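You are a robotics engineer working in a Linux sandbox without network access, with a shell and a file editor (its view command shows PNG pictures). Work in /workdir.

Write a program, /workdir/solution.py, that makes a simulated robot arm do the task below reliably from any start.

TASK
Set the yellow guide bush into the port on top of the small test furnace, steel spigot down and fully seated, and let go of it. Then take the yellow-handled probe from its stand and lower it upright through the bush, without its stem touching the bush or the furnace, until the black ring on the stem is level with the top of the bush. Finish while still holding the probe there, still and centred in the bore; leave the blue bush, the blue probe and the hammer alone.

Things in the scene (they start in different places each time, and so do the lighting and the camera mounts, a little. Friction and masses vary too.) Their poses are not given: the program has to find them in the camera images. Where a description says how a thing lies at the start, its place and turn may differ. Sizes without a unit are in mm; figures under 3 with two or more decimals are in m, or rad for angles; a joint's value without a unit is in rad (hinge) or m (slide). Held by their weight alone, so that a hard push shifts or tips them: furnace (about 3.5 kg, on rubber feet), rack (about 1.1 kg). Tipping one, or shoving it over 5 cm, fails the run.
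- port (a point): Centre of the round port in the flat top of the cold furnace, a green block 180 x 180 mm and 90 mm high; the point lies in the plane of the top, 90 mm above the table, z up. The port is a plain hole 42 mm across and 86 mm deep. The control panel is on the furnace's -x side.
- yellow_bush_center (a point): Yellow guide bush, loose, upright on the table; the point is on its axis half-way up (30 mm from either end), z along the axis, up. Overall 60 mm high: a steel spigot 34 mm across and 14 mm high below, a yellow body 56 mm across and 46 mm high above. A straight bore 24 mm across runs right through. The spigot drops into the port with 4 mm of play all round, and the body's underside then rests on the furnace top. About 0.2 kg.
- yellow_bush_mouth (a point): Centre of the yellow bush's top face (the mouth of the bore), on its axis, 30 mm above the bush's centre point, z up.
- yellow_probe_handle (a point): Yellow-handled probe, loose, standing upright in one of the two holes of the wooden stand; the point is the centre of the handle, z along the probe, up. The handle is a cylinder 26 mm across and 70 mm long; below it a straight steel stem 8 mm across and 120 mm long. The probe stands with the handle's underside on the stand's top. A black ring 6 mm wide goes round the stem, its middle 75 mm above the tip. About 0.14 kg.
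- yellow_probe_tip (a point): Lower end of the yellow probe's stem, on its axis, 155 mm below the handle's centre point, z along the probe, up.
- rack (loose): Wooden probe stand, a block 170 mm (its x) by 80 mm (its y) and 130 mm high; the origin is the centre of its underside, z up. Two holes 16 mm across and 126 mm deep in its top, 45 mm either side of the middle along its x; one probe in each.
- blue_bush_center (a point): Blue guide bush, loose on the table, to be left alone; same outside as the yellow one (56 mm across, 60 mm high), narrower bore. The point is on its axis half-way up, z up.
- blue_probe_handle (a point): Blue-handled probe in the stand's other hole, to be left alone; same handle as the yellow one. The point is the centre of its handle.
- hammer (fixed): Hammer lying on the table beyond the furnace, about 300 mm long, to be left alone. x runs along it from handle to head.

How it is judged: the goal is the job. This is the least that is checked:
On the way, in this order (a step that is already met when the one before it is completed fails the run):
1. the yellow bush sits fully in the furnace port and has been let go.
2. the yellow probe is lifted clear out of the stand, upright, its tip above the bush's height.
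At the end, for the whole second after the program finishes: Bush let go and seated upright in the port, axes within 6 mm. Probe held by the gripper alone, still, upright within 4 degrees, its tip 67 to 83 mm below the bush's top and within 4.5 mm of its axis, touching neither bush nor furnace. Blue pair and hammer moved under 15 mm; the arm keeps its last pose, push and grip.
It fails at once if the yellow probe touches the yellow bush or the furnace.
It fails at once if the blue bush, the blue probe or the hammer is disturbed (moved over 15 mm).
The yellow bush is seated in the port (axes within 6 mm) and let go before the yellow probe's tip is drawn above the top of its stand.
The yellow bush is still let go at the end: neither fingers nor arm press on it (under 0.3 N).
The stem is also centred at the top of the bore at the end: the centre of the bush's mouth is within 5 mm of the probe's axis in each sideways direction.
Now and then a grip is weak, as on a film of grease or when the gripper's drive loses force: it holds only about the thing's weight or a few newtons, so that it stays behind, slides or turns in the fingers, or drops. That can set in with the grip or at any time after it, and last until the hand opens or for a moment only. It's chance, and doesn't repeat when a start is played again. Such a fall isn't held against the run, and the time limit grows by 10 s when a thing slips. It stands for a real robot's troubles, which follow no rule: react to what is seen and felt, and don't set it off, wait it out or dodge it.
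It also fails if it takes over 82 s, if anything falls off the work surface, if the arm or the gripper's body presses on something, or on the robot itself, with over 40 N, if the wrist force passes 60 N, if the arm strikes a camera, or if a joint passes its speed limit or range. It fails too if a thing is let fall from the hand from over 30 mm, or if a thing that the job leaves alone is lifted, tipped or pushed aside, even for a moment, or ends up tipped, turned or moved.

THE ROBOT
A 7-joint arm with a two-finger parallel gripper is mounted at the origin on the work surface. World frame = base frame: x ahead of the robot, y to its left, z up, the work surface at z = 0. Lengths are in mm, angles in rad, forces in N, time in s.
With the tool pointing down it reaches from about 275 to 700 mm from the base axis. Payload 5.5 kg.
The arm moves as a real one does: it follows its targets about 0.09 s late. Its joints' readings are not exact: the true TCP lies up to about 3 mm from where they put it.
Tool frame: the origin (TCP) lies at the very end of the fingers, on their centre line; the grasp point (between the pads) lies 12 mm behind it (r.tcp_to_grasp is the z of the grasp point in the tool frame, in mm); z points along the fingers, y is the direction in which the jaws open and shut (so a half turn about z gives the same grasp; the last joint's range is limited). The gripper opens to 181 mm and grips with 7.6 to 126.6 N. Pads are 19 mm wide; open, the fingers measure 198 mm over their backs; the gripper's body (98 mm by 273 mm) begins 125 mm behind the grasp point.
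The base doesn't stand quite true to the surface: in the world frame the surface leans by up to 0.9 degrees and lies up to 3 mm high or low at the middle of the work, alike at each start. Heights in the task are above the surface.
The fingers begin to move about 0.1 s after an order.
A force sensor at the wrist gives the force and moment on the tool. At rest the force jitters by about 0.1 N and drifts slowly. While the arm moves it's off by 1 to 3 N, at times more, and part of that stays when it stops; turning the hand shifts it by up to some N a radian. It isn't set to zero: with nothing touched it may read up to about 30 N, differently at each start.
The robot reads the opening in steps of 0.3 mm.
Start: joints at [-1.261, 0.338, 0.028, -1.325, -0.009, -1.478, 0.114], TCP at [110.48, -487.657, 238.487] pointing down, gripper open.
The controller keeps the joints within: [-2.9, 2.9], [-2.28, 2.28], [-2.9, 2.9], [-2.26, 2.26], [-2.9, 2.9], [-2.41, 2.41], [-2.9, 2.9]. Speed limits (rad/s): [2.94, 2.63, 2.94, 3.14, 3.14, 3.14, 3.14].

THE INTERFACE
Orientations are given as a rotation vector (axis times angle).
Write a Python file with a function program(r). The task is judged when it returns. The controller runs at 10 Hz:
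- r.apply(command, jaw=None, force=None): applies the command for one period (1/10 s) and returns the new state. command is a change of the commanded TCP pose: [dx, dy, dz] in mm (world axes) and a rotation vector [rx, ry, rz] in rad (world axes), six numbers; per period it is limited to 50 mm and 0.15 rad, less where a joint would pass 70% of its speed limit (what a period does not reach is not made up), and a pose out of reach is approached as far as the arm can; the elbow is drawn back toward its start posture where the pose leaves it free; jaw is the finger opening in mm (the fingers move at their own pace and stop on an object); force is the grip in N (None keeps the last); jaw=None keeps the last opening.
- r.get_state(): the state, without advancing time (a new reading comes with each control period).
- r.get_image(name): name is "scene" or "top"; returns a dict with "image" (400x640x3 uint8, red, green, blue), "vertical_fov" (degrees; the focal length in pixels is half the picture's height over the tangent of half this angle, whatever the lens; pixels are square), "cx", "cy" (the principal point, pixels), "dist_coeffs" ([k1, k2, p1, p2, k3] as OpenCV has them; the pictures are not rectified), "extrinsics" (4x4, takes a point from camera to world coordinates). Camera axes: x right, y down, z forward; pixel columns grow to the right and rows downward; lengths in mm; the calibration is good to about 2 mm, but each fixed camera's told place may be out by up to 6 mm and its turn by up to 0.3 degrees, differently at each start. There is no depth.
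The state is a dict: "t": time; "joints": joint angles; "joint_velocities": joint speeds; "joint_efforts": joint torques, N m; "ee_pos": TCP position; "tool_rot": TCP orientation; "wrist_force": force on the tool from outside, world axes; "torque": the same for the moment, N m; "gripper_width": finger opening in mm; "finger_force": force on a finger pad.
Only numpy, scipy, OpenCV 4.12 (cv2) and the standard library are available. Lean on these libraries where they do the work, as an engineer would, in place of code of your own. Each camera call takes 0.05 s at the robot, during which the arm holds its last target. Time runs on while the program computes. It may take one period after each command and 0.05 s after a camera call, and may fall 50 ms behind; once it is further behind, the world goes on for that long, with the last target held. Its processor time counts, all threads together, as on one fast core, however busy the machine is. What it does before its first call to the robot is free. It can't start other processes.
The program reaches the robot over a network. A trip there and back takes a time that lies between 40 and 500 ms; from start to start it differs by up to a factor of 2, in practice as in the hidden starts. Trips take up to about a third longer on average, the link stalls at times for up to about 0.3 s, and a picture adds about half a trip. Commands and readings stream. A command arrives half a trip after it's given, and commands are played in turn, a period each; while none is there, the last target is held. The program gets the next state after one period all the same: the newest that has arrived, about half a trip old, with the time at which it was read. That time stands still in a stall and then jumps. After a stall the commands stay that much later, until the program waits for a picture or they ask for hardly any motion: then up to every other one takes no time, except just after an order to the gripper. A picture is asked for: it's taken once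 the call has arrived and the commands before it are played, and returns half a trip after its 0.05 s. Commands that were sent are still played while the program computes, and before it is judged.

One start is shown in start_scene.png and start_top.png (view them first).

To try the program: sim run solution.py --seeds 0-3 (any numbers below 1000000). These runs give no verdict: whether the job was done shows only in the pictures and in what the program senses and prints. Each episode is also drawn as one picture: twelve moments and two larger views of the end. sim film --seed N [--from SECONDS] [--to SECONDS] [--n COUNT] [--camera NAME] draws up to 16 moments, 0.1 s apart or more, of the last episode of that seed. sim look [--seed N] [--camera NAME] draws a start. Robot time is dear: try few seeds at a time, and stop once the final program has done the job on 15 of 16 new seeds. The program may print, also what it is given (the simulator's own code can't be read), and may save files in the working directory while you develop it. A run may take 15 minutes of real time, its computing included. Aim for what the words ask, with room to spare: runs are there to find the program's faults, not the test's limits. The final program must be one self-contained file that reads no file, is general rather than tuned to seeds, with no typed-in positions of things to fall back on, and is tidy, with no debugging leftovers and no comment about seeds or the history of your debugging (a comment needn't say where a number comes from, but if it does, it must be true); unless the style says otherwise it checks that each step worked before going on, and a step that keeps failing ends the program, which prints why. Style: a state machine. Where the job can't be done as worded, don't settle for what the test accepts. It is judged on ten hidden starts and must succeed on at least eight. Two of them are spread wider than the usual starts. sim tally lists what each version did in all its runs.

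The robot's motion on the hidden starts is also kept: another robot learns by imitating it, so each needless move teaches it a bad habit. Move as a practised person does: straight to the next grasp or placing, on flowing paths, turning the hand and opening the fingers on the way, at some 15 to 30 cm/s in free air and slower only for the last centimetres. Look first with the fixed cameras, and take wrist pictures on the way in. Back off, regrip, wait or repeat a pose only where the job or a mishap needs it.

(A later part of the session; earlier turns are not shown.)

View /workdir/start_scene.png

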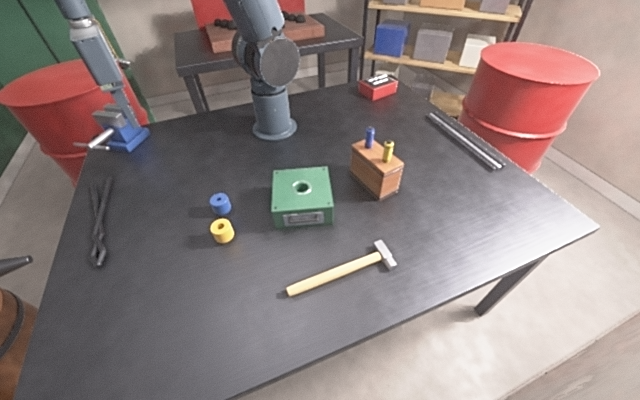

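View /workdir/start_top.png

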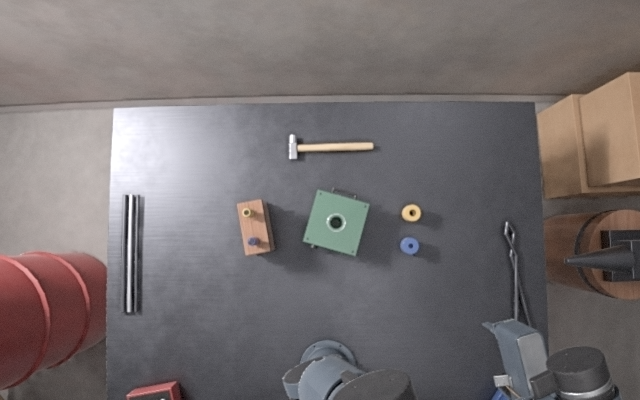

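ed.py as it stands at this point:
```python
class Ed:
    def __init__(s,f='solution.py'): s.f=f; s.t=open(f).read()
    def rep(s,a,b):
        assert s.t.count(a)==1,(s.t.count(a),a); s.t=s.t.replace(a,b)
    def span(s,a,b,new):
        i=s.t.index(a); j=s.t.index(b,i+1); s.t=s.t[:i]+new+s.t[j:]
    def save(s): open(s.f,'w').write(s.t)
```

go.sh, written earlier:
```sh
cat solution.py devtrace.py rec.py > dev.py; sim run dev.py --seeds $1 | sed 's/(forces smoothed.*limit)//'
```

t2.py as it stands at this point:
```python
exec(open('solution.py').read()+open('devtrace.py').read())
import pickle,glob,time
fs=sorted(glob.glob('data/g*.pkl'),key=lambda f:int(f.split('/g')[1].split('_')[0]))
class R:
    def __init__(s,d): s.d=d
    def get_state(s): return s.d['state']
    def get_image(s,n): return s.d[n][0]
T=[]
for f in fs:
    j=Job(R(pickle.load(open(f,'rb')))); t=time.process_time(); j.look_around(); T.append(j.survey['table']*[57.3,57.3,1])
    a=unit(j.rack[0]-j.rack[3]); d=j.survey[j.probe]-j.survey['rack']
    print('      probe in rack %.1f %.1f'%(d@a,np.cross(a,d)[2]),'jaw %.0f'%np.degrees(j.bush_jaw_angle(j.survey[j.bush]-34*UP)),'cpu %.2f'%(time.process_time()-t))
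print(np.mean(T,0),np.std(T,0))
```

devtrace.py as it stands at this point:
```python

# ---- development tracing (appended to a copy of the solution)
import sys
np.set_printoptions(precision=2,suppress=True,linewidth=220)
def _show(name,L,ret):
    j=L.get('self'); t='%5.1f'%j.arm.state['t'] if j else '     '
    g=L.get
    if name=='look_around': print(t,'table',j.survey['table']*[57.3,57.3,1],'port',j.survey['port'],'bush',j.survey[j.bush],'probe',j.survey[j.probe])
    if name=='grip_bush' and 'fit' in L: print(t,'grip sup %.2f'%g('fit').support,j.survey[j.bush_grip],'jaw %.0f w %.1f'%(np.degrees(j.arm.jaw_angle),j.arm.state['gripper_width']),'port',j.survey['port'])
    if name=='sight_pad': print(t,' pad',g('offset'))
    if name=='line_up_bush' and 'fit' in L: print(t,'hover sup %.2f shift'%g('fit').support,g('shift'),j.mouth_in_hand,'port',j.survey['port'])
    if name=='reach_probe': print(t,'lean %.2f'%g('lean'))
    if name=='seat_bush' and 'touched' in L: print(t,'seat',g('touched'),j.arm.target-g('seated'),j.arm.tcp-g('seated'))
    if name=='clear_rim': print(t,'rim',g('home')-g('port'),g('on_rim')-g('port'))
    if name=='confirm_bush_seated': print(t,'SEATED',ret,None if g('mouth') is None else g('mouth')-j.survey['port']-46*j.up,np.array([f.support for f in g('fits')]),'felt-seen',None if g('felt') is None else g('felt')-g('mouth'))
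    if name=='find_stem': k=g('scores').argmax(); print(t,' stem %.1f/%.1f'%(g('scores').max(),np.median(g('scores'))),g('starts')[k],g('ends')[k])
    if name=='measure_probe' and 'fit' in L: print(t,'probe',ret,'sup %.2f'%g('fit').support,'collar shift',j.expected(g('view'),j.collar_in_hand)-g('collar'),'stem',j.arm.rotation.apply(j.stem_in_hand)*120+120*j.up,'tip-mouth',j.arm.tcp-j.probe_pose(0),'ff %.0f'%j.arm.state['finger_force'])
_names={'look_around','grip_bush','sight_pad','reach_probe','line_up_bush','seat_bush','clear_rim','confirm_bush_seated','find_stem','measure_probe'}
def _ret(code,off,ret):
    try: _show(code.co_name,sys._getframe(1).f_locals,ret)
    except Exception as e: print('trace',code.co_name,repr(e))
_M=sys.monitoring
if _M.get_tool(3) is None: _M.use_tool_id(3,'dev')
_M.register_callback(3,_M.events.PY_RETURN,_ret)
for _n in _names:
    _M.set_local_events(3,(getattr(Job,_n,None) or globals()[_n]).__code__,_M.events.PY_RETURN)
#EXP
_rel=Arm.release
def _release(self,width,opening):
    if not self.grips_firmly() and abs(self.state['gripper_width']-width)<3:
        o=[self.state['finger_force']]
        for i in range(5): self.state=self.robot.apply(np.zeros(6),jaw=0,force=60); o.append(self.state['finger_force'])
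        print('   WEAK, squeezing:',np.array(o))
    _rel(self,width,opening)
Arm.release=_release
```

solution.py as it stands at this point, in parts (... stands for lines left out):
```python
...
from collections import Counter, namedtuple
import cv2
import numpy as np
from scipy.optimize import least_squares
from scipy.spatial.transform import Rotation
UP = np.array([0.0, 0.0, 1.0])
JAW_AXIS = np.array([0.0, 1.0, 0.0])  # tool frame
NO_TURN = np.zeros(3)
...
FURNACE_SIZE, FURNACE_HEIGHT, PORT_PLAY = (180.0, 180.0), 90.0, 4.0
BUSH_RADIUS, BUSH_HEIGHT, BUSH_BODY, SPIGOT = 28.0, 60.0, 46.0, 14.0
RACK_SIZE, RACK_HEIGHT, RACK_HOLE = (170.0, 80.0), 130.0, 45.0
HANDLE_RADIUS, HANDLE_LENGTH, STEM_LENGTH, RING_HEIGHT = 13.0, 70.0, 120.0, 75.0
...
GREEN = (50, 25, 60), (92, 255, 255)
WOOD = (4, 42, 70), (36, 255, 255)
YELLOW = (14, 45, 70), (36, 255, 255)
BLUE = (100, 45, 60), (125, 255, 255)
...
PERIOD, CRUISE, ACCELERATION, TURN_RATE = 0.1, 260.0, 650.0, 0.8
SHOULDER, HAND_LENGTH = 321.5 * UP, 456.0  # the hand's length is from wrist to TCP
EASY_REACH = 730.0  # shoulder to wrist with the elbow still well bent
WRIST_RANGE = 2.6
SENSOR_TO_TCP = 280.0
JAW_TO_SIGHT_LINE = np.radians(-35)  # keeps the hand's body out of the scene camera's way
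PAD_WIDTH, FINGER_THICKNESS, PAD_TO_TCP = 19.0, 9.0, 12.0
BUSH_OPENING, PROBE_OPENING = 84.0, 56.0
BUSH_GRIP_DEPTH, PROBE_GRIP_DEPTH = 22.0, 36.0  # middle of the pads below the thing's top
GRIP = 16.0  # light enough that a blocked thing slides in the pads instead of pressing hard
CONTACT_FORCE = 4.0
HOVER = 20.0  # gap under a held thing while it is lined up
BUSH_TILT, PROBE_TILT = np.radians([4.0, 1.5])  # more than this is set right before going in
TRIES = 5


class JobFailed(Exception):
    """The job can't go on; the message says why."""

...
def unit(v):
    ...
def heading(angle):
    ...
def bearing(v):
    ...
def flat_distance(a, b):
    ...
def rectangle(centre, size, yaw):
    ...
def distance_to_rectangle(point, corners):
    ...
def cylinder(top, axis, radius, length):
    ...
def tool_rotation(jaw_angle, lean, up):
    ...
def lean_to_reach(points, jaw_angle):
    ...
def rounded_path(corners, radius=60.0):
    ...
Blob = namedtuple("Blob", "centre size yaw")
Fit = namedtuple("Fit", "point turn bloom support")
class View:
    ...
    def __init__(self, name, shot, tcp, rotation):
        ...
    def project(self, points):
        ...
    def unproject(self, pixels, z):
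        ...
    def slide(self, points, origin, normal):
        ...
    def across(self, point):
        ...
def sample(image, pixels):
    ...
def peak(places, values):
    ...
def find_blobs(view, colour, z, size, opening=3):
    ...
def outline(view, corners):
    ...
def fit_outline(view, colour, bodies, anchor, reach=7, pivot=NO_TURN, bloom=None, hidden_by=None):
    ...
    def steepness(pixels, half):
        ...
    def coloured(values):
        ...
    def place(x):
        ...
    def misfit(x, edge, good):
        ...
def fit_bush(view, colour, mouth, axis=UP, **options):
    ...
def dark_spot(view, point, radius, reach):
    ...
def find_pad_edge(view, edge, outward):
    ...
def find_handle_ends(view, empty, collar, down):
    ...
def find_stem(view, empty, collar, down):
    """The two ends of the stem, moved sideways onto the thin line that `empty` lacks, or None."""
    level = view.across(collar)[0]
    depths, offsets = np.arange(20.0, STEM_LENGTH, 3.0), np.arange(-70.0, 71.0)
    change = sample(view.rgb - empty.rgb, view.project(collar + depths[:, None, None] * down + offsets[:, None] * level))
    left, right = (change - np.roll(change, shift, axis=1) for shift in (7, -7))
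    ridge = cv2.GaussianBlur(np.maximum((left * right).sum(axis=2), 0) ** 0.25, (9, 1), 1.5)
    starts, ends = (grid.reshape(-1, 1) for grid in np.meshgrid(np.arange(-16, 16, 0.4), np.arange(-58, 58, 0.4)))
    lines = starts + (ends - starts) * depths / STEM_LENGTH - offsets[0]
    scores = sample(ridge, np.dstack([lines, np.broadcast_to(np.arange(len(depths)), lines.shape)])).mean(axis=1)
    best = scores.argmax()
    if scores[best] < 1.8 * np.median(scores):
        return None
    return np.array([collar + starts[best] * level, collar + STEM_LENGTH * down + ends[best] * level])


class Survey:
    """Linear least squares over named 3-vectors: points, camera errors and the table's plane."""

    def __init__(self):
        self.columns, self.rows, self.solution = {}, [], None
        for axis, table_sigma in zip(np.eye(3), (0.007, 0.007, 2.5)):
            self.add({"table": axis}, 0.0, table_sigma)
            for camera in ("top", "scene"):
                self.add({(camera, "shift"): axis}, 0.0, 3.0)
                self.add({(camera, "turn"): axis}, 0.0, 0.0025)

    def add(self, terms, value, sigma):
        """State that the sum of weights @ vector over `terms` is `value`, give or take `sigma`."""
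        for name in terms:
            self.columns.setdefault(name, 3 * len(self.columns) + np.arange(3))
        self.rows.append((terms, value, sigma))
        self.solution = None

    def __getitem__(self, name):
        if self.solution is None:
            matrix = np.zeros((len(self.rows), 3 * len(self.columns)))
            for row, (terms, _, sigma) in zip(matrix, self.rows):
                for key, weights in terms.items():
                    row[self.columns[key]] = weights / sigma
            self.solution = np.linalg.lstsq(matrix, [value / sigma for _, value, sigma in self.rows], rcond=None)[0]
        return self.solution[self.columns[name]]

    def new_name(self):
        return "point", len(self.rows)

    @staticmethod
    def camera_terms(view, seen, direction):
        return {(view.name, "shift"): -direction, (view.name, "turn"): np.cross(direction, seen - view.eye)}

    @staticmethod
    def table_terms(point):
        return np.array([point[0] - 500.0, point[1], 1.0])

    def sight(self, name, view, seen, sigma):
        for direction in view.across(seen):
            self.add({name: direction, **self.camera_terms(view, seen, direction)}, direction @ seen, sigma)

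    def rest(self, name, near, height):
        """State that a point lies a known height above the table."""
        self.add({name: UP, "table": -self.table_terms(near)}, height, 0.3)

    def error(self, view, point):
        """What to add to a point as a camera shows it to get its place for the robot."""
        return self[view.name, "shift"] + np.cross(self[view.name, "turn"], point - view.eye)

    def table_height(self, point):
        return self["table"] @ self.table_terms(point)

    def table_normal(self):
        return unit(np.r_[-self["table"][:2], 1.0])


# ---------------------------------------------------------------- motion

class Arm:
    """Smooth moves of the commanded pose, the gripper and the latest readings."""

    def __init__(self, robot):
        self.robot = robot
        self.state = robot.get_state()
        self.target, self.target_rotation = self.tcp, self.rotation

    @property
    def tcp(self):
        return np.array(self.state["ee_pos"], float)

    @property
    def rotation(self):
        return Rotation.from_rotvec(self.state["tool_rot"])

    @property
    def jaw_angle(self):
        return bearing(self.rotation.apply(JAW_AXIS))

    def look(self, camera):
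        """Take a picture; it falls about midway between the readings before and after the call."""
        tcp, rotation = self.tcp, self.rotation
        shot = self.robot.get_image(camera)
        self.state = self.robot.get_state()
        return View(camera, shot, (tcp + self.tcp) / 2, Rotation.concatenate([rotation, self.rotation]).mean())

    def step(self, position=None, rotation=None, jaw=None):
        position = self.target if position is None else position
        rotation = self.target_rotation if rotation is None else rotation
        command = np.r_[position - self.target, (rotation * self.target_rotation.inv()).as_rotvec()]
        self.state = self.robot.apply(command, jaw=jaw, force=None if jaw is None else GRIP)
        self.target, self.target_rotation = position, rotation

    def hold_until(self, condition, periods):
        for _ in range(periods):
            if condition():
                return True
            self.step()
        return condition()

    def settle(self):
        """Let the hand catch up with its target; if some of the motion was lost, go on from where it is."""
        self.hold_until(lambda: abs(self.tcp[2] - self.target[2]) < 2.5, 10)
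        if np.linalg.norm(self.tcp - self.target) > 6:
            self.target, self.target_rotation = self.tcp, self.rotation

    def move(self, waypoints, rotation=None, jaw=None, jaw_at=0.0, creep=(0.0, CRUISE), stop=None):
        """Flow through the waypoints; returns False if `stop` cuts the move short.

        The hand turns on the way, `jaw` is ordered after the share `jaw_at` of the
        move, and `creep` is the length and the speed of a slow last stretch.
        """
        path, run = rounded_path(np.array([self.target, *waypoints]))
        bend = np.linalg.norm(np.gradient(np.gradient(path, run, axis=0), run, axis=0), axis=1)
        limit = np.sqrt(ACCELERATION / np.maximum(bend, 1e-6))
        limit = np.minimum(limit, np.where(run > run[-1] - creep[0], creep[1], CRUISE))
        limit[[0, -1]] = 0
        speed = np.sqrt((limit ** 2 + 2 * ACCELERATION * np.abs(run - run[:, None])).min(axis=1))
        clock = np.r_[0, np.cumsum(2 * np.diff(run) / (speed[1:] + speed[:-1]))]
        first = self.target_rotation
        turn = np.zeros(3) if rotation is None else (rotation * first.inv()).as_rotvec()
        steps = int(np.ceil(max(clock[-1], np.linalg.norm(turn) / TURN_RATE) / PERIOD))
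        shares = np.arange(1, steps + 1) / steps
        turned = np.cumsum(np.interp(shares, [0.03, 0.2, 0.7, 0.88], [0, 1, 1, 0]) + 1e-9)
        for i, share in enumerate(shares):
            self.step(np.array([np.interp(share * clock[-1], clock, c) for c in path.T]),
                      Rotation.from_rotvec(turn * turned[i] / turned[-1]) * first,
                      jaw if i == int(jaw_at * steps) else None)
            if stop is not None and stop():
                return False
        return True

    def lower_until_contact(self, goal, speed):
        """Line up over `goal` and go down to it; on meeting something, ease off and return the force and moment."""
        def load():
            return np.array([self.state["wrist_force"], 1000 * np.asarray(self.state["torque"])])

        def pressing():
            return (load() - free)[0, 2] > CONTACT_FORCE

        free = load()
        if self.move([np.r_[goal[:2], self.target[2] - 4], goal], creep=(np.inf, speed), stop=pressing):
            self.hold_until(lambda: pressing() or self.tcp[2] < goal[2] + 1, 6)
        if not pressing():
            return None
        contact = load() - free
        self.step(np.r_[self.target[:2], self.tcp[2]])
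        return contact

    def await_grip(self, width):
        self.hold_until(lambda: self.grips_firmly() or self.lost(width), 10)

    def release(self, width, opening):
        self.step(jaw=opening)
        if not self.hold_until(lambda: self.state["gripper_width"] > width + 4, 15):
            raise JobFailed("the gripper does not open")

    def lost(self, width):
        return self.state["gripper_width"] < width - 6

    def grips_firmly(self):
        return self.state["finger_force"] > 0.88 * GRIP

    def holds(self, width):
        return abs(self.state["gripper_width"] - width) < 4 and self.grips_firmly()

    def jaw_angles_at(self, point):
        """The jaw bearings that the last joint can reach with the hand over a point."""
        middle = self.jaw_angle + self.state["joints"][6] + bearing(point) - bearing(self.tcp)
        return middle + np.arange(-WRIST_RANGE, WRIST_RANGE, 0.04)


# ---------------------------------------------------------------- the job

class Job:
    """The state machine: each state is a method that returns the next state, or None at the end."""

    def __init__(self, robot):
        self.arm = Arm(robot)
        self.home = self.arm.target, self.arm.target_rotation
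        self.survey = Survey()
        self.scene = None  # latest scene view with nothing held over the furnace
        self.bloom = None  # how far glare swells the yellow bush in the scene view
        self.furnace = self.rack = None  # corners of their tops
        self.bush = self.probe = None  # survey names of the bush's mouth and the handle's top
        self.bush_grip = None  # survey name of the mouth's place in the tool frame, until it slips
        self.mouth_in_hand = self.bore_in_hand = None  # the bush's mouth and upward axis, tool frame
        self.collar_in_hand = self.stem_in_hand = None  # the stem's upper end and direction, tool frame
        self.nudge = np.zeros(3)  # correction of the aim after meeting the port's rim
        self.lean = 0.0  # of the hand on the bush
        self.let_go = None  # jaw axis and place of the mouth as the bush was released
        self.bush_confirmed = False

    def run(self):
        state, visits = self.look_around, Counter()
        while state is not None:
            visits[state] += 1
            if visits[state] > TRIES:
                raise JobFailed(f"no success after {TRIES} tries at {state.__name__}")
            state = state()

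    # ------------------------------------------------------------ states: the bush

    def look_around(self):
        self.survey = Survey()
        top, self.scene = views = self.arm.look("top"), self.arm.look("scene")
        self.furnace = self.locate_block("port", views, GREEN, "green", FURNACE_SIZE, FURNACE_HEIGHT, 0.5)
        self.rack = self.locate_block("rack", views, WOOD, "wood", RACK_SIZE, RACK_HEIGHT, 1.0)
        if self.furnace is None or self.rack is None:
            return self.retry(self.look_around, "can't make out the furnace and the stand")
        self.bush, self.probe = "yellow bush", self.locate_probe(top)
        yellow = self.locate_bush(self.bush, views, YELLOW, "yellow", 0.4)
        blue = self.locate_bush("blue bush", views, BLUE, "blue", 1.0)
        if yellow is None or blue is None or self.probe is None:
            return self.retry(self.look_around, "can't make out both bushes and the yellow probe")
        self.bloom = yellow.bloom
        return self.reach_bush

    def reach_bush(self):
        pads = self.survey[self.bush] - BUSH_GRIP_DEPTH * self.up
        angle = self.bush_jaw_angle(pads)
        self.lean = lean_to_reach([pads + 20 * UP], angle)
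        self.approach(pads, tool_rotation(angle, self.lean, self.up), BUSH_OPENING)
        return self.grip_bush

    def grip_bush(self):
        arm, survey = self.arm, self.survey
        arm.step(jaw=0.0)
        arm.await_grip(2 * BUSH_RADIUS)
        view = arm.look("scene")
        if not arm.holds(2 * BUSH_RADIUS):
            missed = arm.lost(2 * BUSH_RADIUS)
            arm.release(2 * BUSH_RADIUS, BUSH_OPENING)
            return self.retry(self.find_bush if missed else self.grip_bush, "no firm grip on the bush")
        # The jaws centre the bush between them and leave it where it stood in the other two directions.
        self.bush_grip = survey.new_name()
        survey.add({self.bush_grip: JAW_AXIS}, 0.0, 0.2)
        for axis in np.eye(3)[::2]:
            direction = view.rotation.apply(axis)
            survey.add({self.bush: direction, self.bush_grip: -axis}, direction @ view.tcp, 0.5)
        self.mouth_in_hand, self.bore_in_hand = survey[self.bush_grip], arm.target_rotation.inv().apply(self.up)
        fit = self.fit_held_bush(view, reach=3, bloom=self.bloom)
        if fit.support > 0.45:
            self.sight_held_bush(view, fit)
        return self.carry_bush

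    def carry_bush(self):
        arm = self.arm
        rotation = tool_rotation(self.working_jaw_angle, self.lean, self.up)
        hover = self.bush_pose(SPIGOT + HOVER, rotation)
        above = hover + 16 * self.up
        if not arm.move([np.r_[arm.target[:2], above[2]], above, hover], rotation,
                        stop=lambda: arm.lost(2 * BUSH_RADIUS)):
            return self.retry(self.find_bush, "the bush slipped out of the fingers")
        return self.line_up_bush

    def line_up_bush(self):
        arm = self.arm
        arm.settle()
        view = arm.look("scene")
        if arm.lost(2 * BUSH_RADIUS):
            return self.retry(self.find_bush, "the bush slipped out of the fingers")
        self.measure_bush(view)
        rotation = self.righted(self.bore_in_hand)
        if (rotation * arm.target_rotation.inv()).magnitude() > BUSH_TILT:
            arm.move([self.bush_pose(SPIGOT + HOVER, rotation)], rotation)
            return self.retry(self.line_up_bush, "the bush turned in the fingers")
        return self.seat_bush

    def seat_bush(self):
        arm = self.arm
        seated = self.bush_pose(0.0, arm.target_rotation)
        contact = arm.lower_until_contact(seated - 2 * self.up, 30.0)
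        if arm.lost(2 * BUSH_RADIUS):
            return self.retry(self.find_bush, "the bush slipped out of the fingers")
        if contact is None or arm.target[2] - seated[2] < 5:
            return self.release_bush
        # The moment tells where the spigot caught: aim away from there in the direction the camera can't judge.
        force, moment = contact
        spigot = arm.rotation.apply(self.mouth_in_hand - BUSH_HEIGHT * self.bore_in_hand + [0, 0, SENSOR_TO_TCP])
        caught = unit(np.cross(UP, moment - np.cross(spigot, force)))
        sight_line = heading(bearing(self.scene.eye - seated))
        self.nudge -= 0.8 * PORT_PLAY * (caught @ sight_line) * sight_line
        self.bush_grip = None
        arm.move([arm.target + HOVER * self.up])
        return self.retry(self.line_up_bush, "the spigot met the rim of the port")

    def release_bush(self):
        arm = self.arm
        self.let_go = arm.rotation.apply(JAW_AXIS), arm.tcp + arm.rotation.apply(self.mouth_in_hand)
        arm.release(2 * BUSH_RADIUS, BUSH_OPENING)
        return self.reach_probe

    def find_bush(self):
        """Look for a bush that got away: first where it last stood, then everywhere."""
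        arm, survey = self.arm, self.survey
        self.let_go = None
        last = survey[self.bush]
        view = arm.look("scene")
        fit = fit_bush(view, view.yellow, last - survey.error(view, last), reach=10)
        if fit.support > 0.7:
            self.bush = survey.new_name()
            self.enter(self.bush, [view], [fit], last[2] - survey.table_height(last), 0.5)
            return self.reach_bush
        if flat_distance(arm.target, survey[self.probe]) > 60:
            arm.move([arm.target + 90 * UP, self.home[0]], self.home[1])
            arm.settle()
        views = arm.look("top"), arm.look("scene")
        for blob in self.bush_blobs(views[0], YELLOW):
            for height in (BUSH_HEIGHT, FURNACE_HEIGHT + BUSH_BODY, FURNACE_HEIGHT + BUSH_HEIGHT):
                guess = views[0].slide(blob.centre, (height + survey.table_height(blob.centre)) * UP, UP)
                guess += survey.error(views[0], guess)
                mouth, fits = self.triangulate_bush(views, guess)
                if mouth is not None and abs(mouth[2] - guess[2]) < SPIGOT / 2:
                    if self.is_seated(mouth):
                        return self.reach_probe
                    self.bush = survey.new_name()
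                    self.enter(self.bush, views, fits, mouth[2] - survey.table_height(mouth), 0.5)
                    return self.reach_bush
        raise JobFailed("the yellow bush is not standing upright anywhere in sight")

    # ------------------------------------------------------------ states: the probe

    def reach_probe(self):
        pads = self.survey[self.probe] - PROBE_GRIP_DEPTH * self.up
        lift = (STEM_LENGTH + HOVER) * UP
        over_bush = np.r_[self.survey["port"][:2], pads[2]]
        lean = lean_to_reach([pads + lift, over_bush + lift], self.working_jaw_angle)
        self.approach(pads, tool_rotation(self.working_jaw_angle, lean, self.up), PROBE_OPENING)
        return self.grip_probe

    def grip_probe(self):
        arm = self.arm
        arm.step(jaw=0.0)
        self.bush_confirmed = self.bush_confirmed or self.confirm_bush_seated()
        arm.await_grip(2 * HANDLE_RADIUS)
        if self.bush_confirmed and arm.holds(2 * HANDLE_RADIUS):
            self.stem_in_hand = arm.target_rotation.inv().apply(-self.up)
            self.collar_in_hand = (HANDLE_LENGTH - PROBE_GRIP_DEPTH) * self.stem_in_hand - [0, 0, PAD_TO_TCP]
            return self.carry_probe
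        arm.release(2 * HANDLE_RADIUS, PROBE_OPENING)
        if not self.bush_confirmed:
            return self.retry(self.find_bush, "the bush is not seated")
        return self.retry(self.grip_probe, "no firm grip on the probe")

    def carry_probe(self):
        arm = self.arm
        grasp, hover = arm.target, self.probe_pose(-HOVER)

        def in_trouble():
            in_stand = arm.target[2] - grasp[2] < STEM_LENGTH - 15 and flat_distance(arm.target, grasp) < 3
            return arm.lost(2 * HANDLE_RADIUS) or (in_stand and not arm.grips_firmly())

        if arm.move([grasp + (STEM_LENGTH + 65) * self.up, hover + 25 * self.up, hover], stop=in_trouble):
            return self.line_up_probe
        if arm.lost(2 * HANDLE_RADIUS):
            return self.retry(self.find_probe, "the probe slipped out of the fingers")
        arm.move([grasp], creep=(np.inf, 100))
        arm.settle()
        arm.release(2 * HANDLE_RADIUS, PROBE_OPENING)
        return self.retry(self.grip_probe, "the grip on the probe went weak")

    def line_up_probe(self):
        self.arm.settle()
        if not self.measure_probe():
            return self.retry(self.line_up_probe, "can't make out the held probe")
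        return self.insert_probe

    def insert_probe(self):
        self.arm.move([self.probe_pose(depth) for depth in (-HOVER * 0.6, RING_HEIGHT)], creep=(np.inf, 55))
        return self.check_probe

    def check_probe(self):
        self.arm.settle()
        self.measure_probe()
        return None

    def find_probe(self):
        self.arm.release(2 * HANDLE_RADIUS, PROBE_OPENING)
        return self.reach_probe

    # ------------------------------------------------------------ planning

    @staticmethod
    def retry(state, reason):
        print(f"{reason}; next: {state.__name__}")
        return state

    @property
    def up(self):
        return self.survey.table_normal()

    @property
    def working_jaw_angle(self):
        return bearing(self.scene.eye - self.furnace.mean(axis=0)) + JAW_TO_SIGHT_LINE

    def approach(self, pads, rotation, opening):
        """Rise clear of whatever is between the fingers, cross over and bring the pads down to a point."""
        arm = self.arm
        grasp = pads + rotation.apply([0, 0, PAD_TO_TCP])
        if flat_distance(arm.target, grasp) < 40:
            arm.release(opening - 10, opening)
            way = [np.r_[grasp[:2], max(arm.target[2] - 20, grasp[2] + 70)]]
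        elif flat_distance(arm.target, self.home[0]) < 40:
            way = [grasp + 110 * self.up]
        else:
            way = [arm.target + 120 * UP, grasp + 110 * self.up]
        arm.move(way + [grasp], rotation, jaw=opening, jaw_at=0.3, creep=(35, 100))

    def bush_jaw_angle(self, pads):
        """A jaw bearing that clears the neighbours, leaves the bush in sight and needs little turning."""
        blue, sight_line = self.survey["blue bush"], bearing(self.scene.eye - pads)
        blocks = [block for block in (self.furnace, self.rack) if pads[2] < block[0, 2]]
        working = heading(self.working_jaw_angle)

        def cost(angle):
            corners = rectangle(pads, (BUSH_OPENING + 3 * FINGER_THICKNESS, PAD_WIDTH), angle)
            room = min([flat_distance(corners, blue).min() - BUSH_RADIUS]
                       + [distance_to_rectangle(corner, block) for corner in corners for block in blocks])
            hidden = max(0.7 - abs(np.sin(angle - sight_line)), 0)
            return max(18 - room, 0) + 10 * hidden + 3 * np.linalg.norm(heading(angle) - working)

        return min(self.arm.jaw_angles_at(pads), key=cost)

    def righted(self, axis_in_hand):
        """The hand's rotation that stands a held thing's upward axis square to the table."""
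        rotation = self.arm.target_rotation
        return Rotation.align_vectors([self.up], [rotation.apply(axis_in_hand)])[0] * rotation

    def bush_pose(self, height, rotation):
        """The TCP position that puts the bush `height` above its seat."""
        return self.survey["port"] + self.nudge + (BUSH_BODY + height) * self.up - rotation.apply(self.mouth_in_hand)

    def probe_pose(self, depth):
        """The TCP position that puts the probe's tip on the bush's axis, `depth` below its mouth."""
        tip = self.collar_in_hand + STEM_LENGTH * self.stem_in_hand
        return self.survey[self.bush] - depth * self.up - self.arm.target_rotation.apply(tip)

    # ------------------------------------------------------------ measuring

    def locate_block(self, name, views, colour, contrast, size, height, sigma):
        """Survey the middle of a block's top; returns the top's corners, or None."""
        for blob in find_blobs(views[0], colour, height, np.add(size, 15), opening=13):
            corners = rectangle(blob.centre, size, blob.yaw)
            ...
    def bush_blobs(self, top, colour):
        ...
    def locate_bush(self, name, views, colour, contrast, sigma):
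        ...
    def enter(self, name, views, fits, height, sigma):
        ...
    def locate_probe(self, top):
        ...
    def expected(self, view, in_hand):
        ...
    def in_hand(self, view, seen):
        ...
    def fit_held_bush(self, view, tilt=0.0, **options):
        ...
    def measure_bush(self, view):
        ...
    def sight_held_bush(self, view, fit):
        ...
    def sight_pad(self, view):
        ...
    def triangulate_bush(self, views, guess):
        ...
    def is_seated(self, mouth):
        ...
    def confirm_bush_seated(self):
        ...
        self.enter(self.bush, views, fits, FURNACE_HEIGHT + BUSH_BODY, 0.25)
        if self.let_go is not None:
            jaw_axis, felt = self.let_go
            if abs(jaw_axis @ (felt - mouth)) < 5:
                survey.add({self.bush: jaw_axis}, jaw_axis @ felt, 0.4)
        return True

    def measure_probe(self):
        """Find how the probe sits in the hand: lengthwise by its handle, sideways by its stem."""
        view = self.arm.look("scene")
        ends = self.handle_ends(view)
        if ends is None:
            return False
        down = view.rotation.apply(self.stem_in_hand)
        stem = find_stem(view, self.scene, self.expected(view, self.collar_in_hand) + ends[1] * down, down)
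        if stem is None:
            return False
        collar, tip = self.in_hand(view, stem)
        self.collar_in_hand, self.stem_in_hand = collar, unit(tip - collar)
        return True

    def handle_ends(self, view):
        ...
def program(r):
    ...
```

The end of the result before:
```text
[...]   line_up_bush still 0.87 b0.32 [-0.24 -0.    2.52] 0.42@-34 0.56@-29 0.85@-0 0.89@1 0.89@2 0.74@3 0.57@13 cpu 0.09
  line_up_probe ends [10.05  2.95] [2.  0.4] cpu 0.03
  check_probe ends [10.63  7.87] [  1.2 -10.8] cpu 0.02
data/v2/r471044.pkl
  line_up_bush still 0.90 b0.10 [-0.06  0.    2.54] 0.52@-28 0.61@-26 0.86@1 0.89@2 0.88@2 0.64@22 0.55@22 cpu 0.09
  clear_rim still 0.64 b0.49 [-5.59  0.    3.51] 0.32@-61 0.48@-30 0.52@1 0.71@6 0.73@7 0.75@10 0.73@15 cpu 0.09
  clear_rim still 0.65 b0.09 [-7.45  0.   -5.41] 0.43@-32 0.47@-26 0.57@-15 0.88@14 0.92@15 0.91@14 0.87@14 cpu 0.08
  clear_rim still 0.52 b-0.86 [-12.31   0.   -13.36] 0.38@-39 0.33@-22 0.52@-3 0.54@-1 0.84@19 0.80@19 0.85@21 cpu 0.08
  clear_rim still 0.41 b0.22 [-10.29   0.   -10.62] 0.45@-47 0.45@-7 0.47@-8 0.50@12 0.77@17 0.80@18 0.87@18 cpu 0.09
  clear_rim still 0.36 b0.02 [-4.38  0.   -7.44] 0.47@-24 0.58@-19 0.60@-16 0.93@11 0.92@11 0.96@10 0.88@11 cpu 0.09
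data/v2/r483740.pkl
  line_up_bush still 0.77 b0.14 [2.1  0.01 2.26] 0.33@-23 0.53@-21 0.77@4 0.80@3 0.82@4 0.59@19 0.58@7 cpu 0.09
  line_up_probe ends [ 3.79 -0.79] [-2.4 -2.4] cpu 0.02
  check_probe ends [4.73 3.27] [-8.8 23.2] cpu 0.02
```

```bash
cd /workdir; cat > t5.py <<'E'
from solution import *
import pickle,glob
np.set_printoptions(precision=2,suppress=True,linewidth=250)
fs=sorted(glob.glob('data/g*.pkl'),key=lambda f:int(f.split('/g')[1].split('_')[0]))
for f in fs:
    d=pickle.load(open(f,'rb')); vs=[View(n,d[n][0],0,0) for n in('top','scene')]
    b=find_blobs(vs[0],GREEN,90,np.array([195,195]),13)[0]; o=[]
    for v in vs:
        F=fit_outline(v,v.green,[rectangle(b.centre,FURNACE_SIZE,b.yaw)],b.centre,pivot=UP); c=v.slide(F.point,b.centre,UP)
        sp=[dark_spot(v,p,1.2,2) for p in rectangle(c,(156,156),b.yaw+F.turn)]; P=np.array([s[0] for s in sp])
        H=fit_outline(v,255-v.red,[cylinder(c,UP,21,0)],c,reach=1)
        o+=[(P.mean(0)-c)[:2],'%.1f'%(np.linalg.norm(P-P.mean(0),axis=1).mean()/2**.5),np.array([s[1] for s in sp]).astype(int),'hole',(v.slide(H.point,c,UP)-c)[:2],'%.2f |'%H.support]
    print(*o)
E
python3 t5.py
```

```text
[ 1.26 -0.92] 78.1 [10 12 10 13] hole [0.61 2.53] 0.92 | [ 0.42 -1.34] 79.0 [12 13 15 14] hole [1.43 1.26] 0.92 |
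[-1.47 -0.23] 77.4 [ 8 13  8  7] hole [0.94 0.09] 0.97 | [-2.47 -0.75] 77.6 [12 23 26 17] hole [-1.79 -1.62] 1.00 |
[-0.07 -0.68] 77.9 [14 12 12 12] hole [0.76 0.25] 0.69 | [ 0.02 -0.96] 77.0 [14 23 16 11] hole [0.35 0.09] 0.95 |
[-0.  0.] 77.7 [20 19 17 17] hole [0.4  1.08] 0.74 | [-0.24  0.16] 77.9 [18 18 28 31] hole [ 0.15 -0.4 ] 0.92 |
[ 0.09 -0.25] 78.0 [18 19 13 17] hole [0.67 0.97] 0.77 | [ 0.13 -0.73] 77.7 [26 26 12 14] hole [1.61 1.12] 0.97 |
[ 0.09 -0.59] 77.7 [10 17 12 13] hole [0.19 2.65] 0.85 | [-0.23 -0.65] 78.6 [13 17 20 25] hole [1.42 0.87] 0.85 |
[-0.85 -0.32] 77.9 [16 15 13 15] hole [0.29 0.99] 0.82 | [-0.01 -0.92] 77.6 [ 8 25 28 14] hole [-0.13 -0.4 ] 1.00 |
[ 0.5  -0.24] 77.9 [16 17 15 12] hole [-1.07  2.44] 0.97 | [ 1.21 -0.62] 77.4 [11  7 13  9] hole [1.36 1.22] 1.00 |
[ 0.17 -0.16] 77.9 [19 15 14 19] hole [-0.15  2.59] 0.97 | [ 0.66 -0.41] 77.1 [12 18  8  9] hole [0.95 1.87] 0.94 |
[-0.41 -0.27] 78.0 [11 10 11 16] hole [-0.72  3.25] 0.93 | [ 0.68 -1.01] 77.2 [ 6  8 12 10] hole [1.21 1.23] 0.88 |
[-0.92  0.09] 78.2 [ 8 14 12 12] hole [0.89 3.35] 0.90 | [ 0.18 -0.45] 76.9 [ 7 10 13 16] hole [0.94 0.42] 0.97 |
[-0.75 -0.44] 77.7 [ 9 13 11  7] hole [0.66 3.07] 0.85 | [ 0.51 -0.57] 77.1 [12 16 17 12] hole [1.52 0.95] 0.92 |
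```

```bash
cd /workdir; grep -c put_probe_back solution.py; python3 - <<'E'
from ed import Ed
e=Ed()
e.span("    def carry_probe","    # ------------------------------------------------------------ planning",'''    def carry_probe(self):
        arm = self.arm
        hover = self.probe_pose(self.survey[self.bush], -HOVER)
        if arm.carry([arm.target + (STEM_LENGTH + 65) * self.up, hover + 25 * self.up, hover], 2 * HANDLE_RADIUS):
            return self.line_up_probe
        if arm.lost(2 * HANDLE_RADIUS):
            return self.retry(self.find_probe, "the probe slipped out of the fingers")
        arm.release(2 * HANDLE_RADIUS, PROBE_OPENING)
        return self.retry(self.grip_probe, "the grip on the probe went weak")

    def line_up_probe(self):
        arm = self.arm
        arm.settle()
        before = self.collar_in_hand
        seen = self.measure_probe(arm.look("scene"))
        if arm.lost(2 * HANDLE_RADIUS):
            return self.retry(self.find_probe, "the probe slipped out of the fingers")
        if not seen:
            return self.retry(self.line_up_probe, "can't make out the held probe")
        if not arm.grips_firmly() and (self.collar_in_hand - before) @ self.stem_in_hand > 2 * SLIP:
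            return self.retry(self.put_probe_back, "the probe is sliding in a weak grip")
        rotation = self.righted(-self.stem_in_hand)
        if (rotation * arm.target_rotation.inv()).magnitude() > PROBE_TILT:
            arm.move([self.probe_pose(self.survey[self.bush], -HOVER, rotation)], rotation)
            return self.retry(self.line_up_probe, "the probe turned in the fingers")
        return self.insert_probe

    def insert_probe(self):
        rotation = self.righted(-self.stem_in_hand)
        way = [self.probe_pose(self.survey[self.bush], depth, rotation) for depth in (-0.6 * HOVER, RING_HEIGHT)]
        self.arm.move(way, rotation, turn_by=0.15, creep=(np.inf, 55))
        return self.check_probe

    def check_probe(self):
        arm = self.arm
        arm.settle()
        ends = self.handle_ends(arm.look("scene"))
        if arm.lost(2 * HANDLE_RADIUS):
            raise JobFailed("the probe slipped out of the fingers into the bush")
        if ends is None:
            return self.retry(self.check_probe, "can't make out the held probe")
        slid = ends[0] - self.handle_top
        if slid < SLIP:
            print("done: the bush is seated and the probe is held at its mark")
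            return None
        self.collar_in_hand = self.collar_in_hand + slid * self.stem_in_hand
        if not arm.grips_firmly():
            return self.retry(self.put_probe_back, "the probe is sliding in a weak grip")
        arm.move([self.probe_pose(self.survey[self.bush], RING_HEIGHT)], creep=(np.inf, 40))
        return self.retry(self.check_probe, "the probe slid in the fingers")

    def put_probe_back(self):
        """Return the probe to its hole in the stand for a fresh grip."""
        arm = self.arm
        hole = self.survey[self.probe] - HANDLE_LENGTH * self.up
        way = [self.probe_pose(self.survey[self.bush], -3 * HOVER),
               self.probe_pose(hole, -3 * HOVER), self.probe_pose(hole, -HOVER)]
        if not arm.move(way, stop=lambda: arm.lost(2 * HANDLE_RADIUS)):
            return self.retry(self.find_probe, "the probe slipped out of the fingers")
        arm.settle()
        home = self.probe_pose(hole, STEM_LENGTH)
        arm.lower_until_contact(home, 60.0)
        if arm.target[2] - home[2] > 25:
            raise JobFailed("the probe does not go back into the stand")
        return self.reach_probe

    def find_probe(self):
        if flat_distance(self.arm.tcp, self.survey[self.probe]) > 30:
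            raise JobFailed("the probe fell outside its stand")
        return self.reach_probe

''')
e.span("    def probe_pose","    # ------------------------------------------------------------ measuring",'''    def probe_pose(self, mouth, depth, rotation=None):
        """The TCP position that puts the probe's tip on the axis of a hole, `depth` below its mouth."""
        rotation = self.arm.target_rotation if rotation is None else rotation
        return mouth - depth * self.up - rotation.apply(self.collar_in_hand + STEM_LENGTH * self.stem_in_hand)

''')
e.rep('''    def measure_probe(self):''','''    def measure_probe(self, view):''')
e.rep('''        view = self.arm.look("scene")
        ends = self.handle_ends(view)''','''        ends = self.handle_ends(view)''')
e.rep("collar, unit(tip - collar)\n","collar, unit(tip - collar)\n        self.handle_top = ends[0] - ends[1]\n")
e.rep("        self.nudge = np.zeros(3)","        self.handle_top = None  # where the handle's top showed when the probe was lined up\n        self.nudge = np.zeros(3)")
e.rep("np.radians([4.0, 1.5])  # more than this is set right before going in","np.radians([4.0, 3.0])  # more than this is set right and measured again\nSLIP = 3.5  # the least sliding of the probe that the camera tells for sure")
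e.span("        if not arm.move([np.r_[arm.target[:2], above[2]]","    def line_up_bush",'''        if arm.carry([np.r_[arm.target[:2], above[2]], above, hover], 2 * BUSH_RADIUS, rotation):
            return self.line_up_bush
        if arm.lost(2 * BUSH_RADIUS):
            return self.retry(self.find_bush, "the bush slipped out of the fingers")
        arm.release(2 * BUSH_RADIUS, BUSH_OPENING)
        return self.retry(self.grip_bush, "the grip on the bush went weak")

''')
e.rep("    def lower_until_contact",'''    def carry(self, waypoints, width, rotation=None):
        """Move a thing just gripped; False if it is lost, or set down again because the grip fails on lifting."""
        start, start_rotation = self.target, self.target_rotation

        def in_trouble():
            return self.lost(width) or (flat_distance(self.target, start) < 3 and not self.grips_firmly())

        if self.move(waypoints, rotation, stop=in_trouble):
            return True
        if not self.lost(width) and self.move([start], start_rotation, creep=(40, 80), stop=lambda: self.lost(width)):
            self.settle()
        return False

    def lower_until_contact''')
e.rep("rotation=None, jaw=None, jaw_at=0.0, creep","rotation=None, turn_by=0.88, jaw=None, creep")
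e.rep('''The hand turns on the way, `jaw` is ordered after the share `jaw_at` of the
        move, and `creep` is the length and the speed of a slow last stretch.''','''The hand turns within the share `turn_by` of the move, the fingers go to `jaw`
        on the way, and `creep` is the length and the speed of a slow last stretch.''')
e.rep("np.interp(shares, [0.03, 0.2, 0.7, 0.88], [0, 1, 1, 0])","np.interp(shares / turn_by, [0.03, 0.2, 0.8, 1.0], [0, 1, 1, 0])")
e.rep("int(jaw_at * steps)","steps // 3")
e.rep(" jaw_at=0.3,","")
e.rep("max(arm.target[2] - 20, grasp[2] + 70)","0.8 * arm.target[2] + 0.2 * grasp[2]")
e.save()
d=Ed('devtrace.py')
d.span("    if name=='line_up_bush'","    if name=='reach_probe'","""    if name=='fit_held_bush' and not g('tilt') and 'pivot' not in g('options'): print(t,' held sup %.2f b%.2f'%(ret.support,ret.bloom),g('view').across(ret.point)@(ret.point-j.expected(g('view'),j.mouth_in_hand)))
    if name=='measure_bush': print(t,'hover',j.mouth_in_hand,j.bore_in_hand,'port',j.survey['port'],'SLIPPED' if j.bush_grip is None else '',g('fit') and 'free %.2f'%g('fit').support)
    if name=='handle_ends': print(t,' ends',ret)
    if name=='check_probe': print(t,'FINAL tip',j.arm.tcp-j.probe_pose(j.survey[j.bush],0,j.arm.rotation),'slid %.1f ff %.0f'%(g('slid'),j.arm.state['finger_force']))
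    if name=='triangulate_bush': v=g('views')[0]; print(t,' from above',v.slide(g('fits')[0].point,g('guess')-g('errors')[0],UP)+g('errors')[0]-g('guess'))
""")
d.rep("and 'touched' in L: print(t,'seat',g('touched'),j.arm.target-g('seated'),","and 'contact' in L: print(t,'seat',None if g('contact') is None else g('contact').ravel().round(),g('caught'),")
d.rep("'sup %.2f'%g('fit').support,'collar shift',j.expected(g('view'),j.collar_in_hand)-g('collar'),","'pad miss',j.collar_in_hand-34*j.stem_in_hand+[0,0,12],")
d.rep("name=='measure_probe' and 'fit' in L","name=='measure_probe'")
d.rep("j.probe_pose(0)","j.probe_pose(j.survey[j.bush],0,j.arm.rotation)")
d.rep("'line_up_bush','seat_bush'","'fit_held_bush','measure_bush','handle_ends','check_probe','triangulate_bush','seat_bush'")
d.save()
E
python3 t2.py | grep jaw | cut -c30-50 | tr '\n' ' '; cp solution.py v3.py; rm data/r*.pkl; sh go.sh 0-3
```

```text
0
seed 0: stopped at 0.00 s: the program stopped with an error, or used up its computing time (0.0 s)
  peaks : {'wrist_N': 0.0, 'joint_speed': 0.0}
  printed:
    Traceback (most recent call last):
      File "/workdir/dev.py", line 980, in <module>
        _M.set_local_events(3,(getattr(Job,_n,None) or globals()[_n]).__code__,_M.events.PY_RETURN)
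                                                       ~~~~~~~~~^^^^
    KeyError: 'clear_rim'
seed 1: stopped at 0.00 s: the program stopped with an error, or used up its computing time (0.0 s)
  peaks : {'wrist_N': 0.0, 'joint_speed': 0.0}
  printed:
    Traceback (most recent call last):
      File "/workdir/dev.py", line 980, in <module>
        _M.set_local_events(3,(getattr(Job,_n,None) or globals()[_n]).__code__,_M.events.PY_RETURN)
                                                       ~~~~~~~~~^^^^
    KeyError: 'clear_rim'
seed 2: stopped at 0.00 s: the program stopped with an error, or used up its computing time (0.0 s)
  peaks : {'wrist_N': 0.0, 'joint_speed': 0.0}
  printed:
    Traceback (most recent call last):
      File "/workdir/dev.py", line 980, in <module>
        _M.set_local_events(3,(getattr(Job,_n,None) or globals()[_n]).__code__,_M.events.PY_RETURN)
                                                       ~~~~~~~~~^^^^
    KeyError: 'clear_rim'
seed 3: stopped at 0.00 s: the program stopped with an error, or used up its computing time (0.0 s)
  peaks : {'wrist_N': 0.0, 'joint_speed': 0.0}
  printed:
    Traceback (most recent call last):
      File "/workdir/dev.py", line 980, in <module>
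        _M.set_local_events(3,(getattr(Job,_n,None) or globals()[_n]).__code__,_M.events.PY_RETURN)
                                                       ~~~~~~~~~^^^^
    KeyError: 'clear_rim'
4 run
Traceback (most recent call last):
  File "/workdir/t2.py", line 1, in <module>
    exec(open('solution.py').read()+open('devtrace.py').read())
    ~~~~^^^^^^^^^^^^^^^^^^^^^^^^^^^^^^^^^^^^^^^^^^^^^^^^^^^^^^^
  File "<string>", line 980, in <module>
KeyError: 'clear_rim'
```

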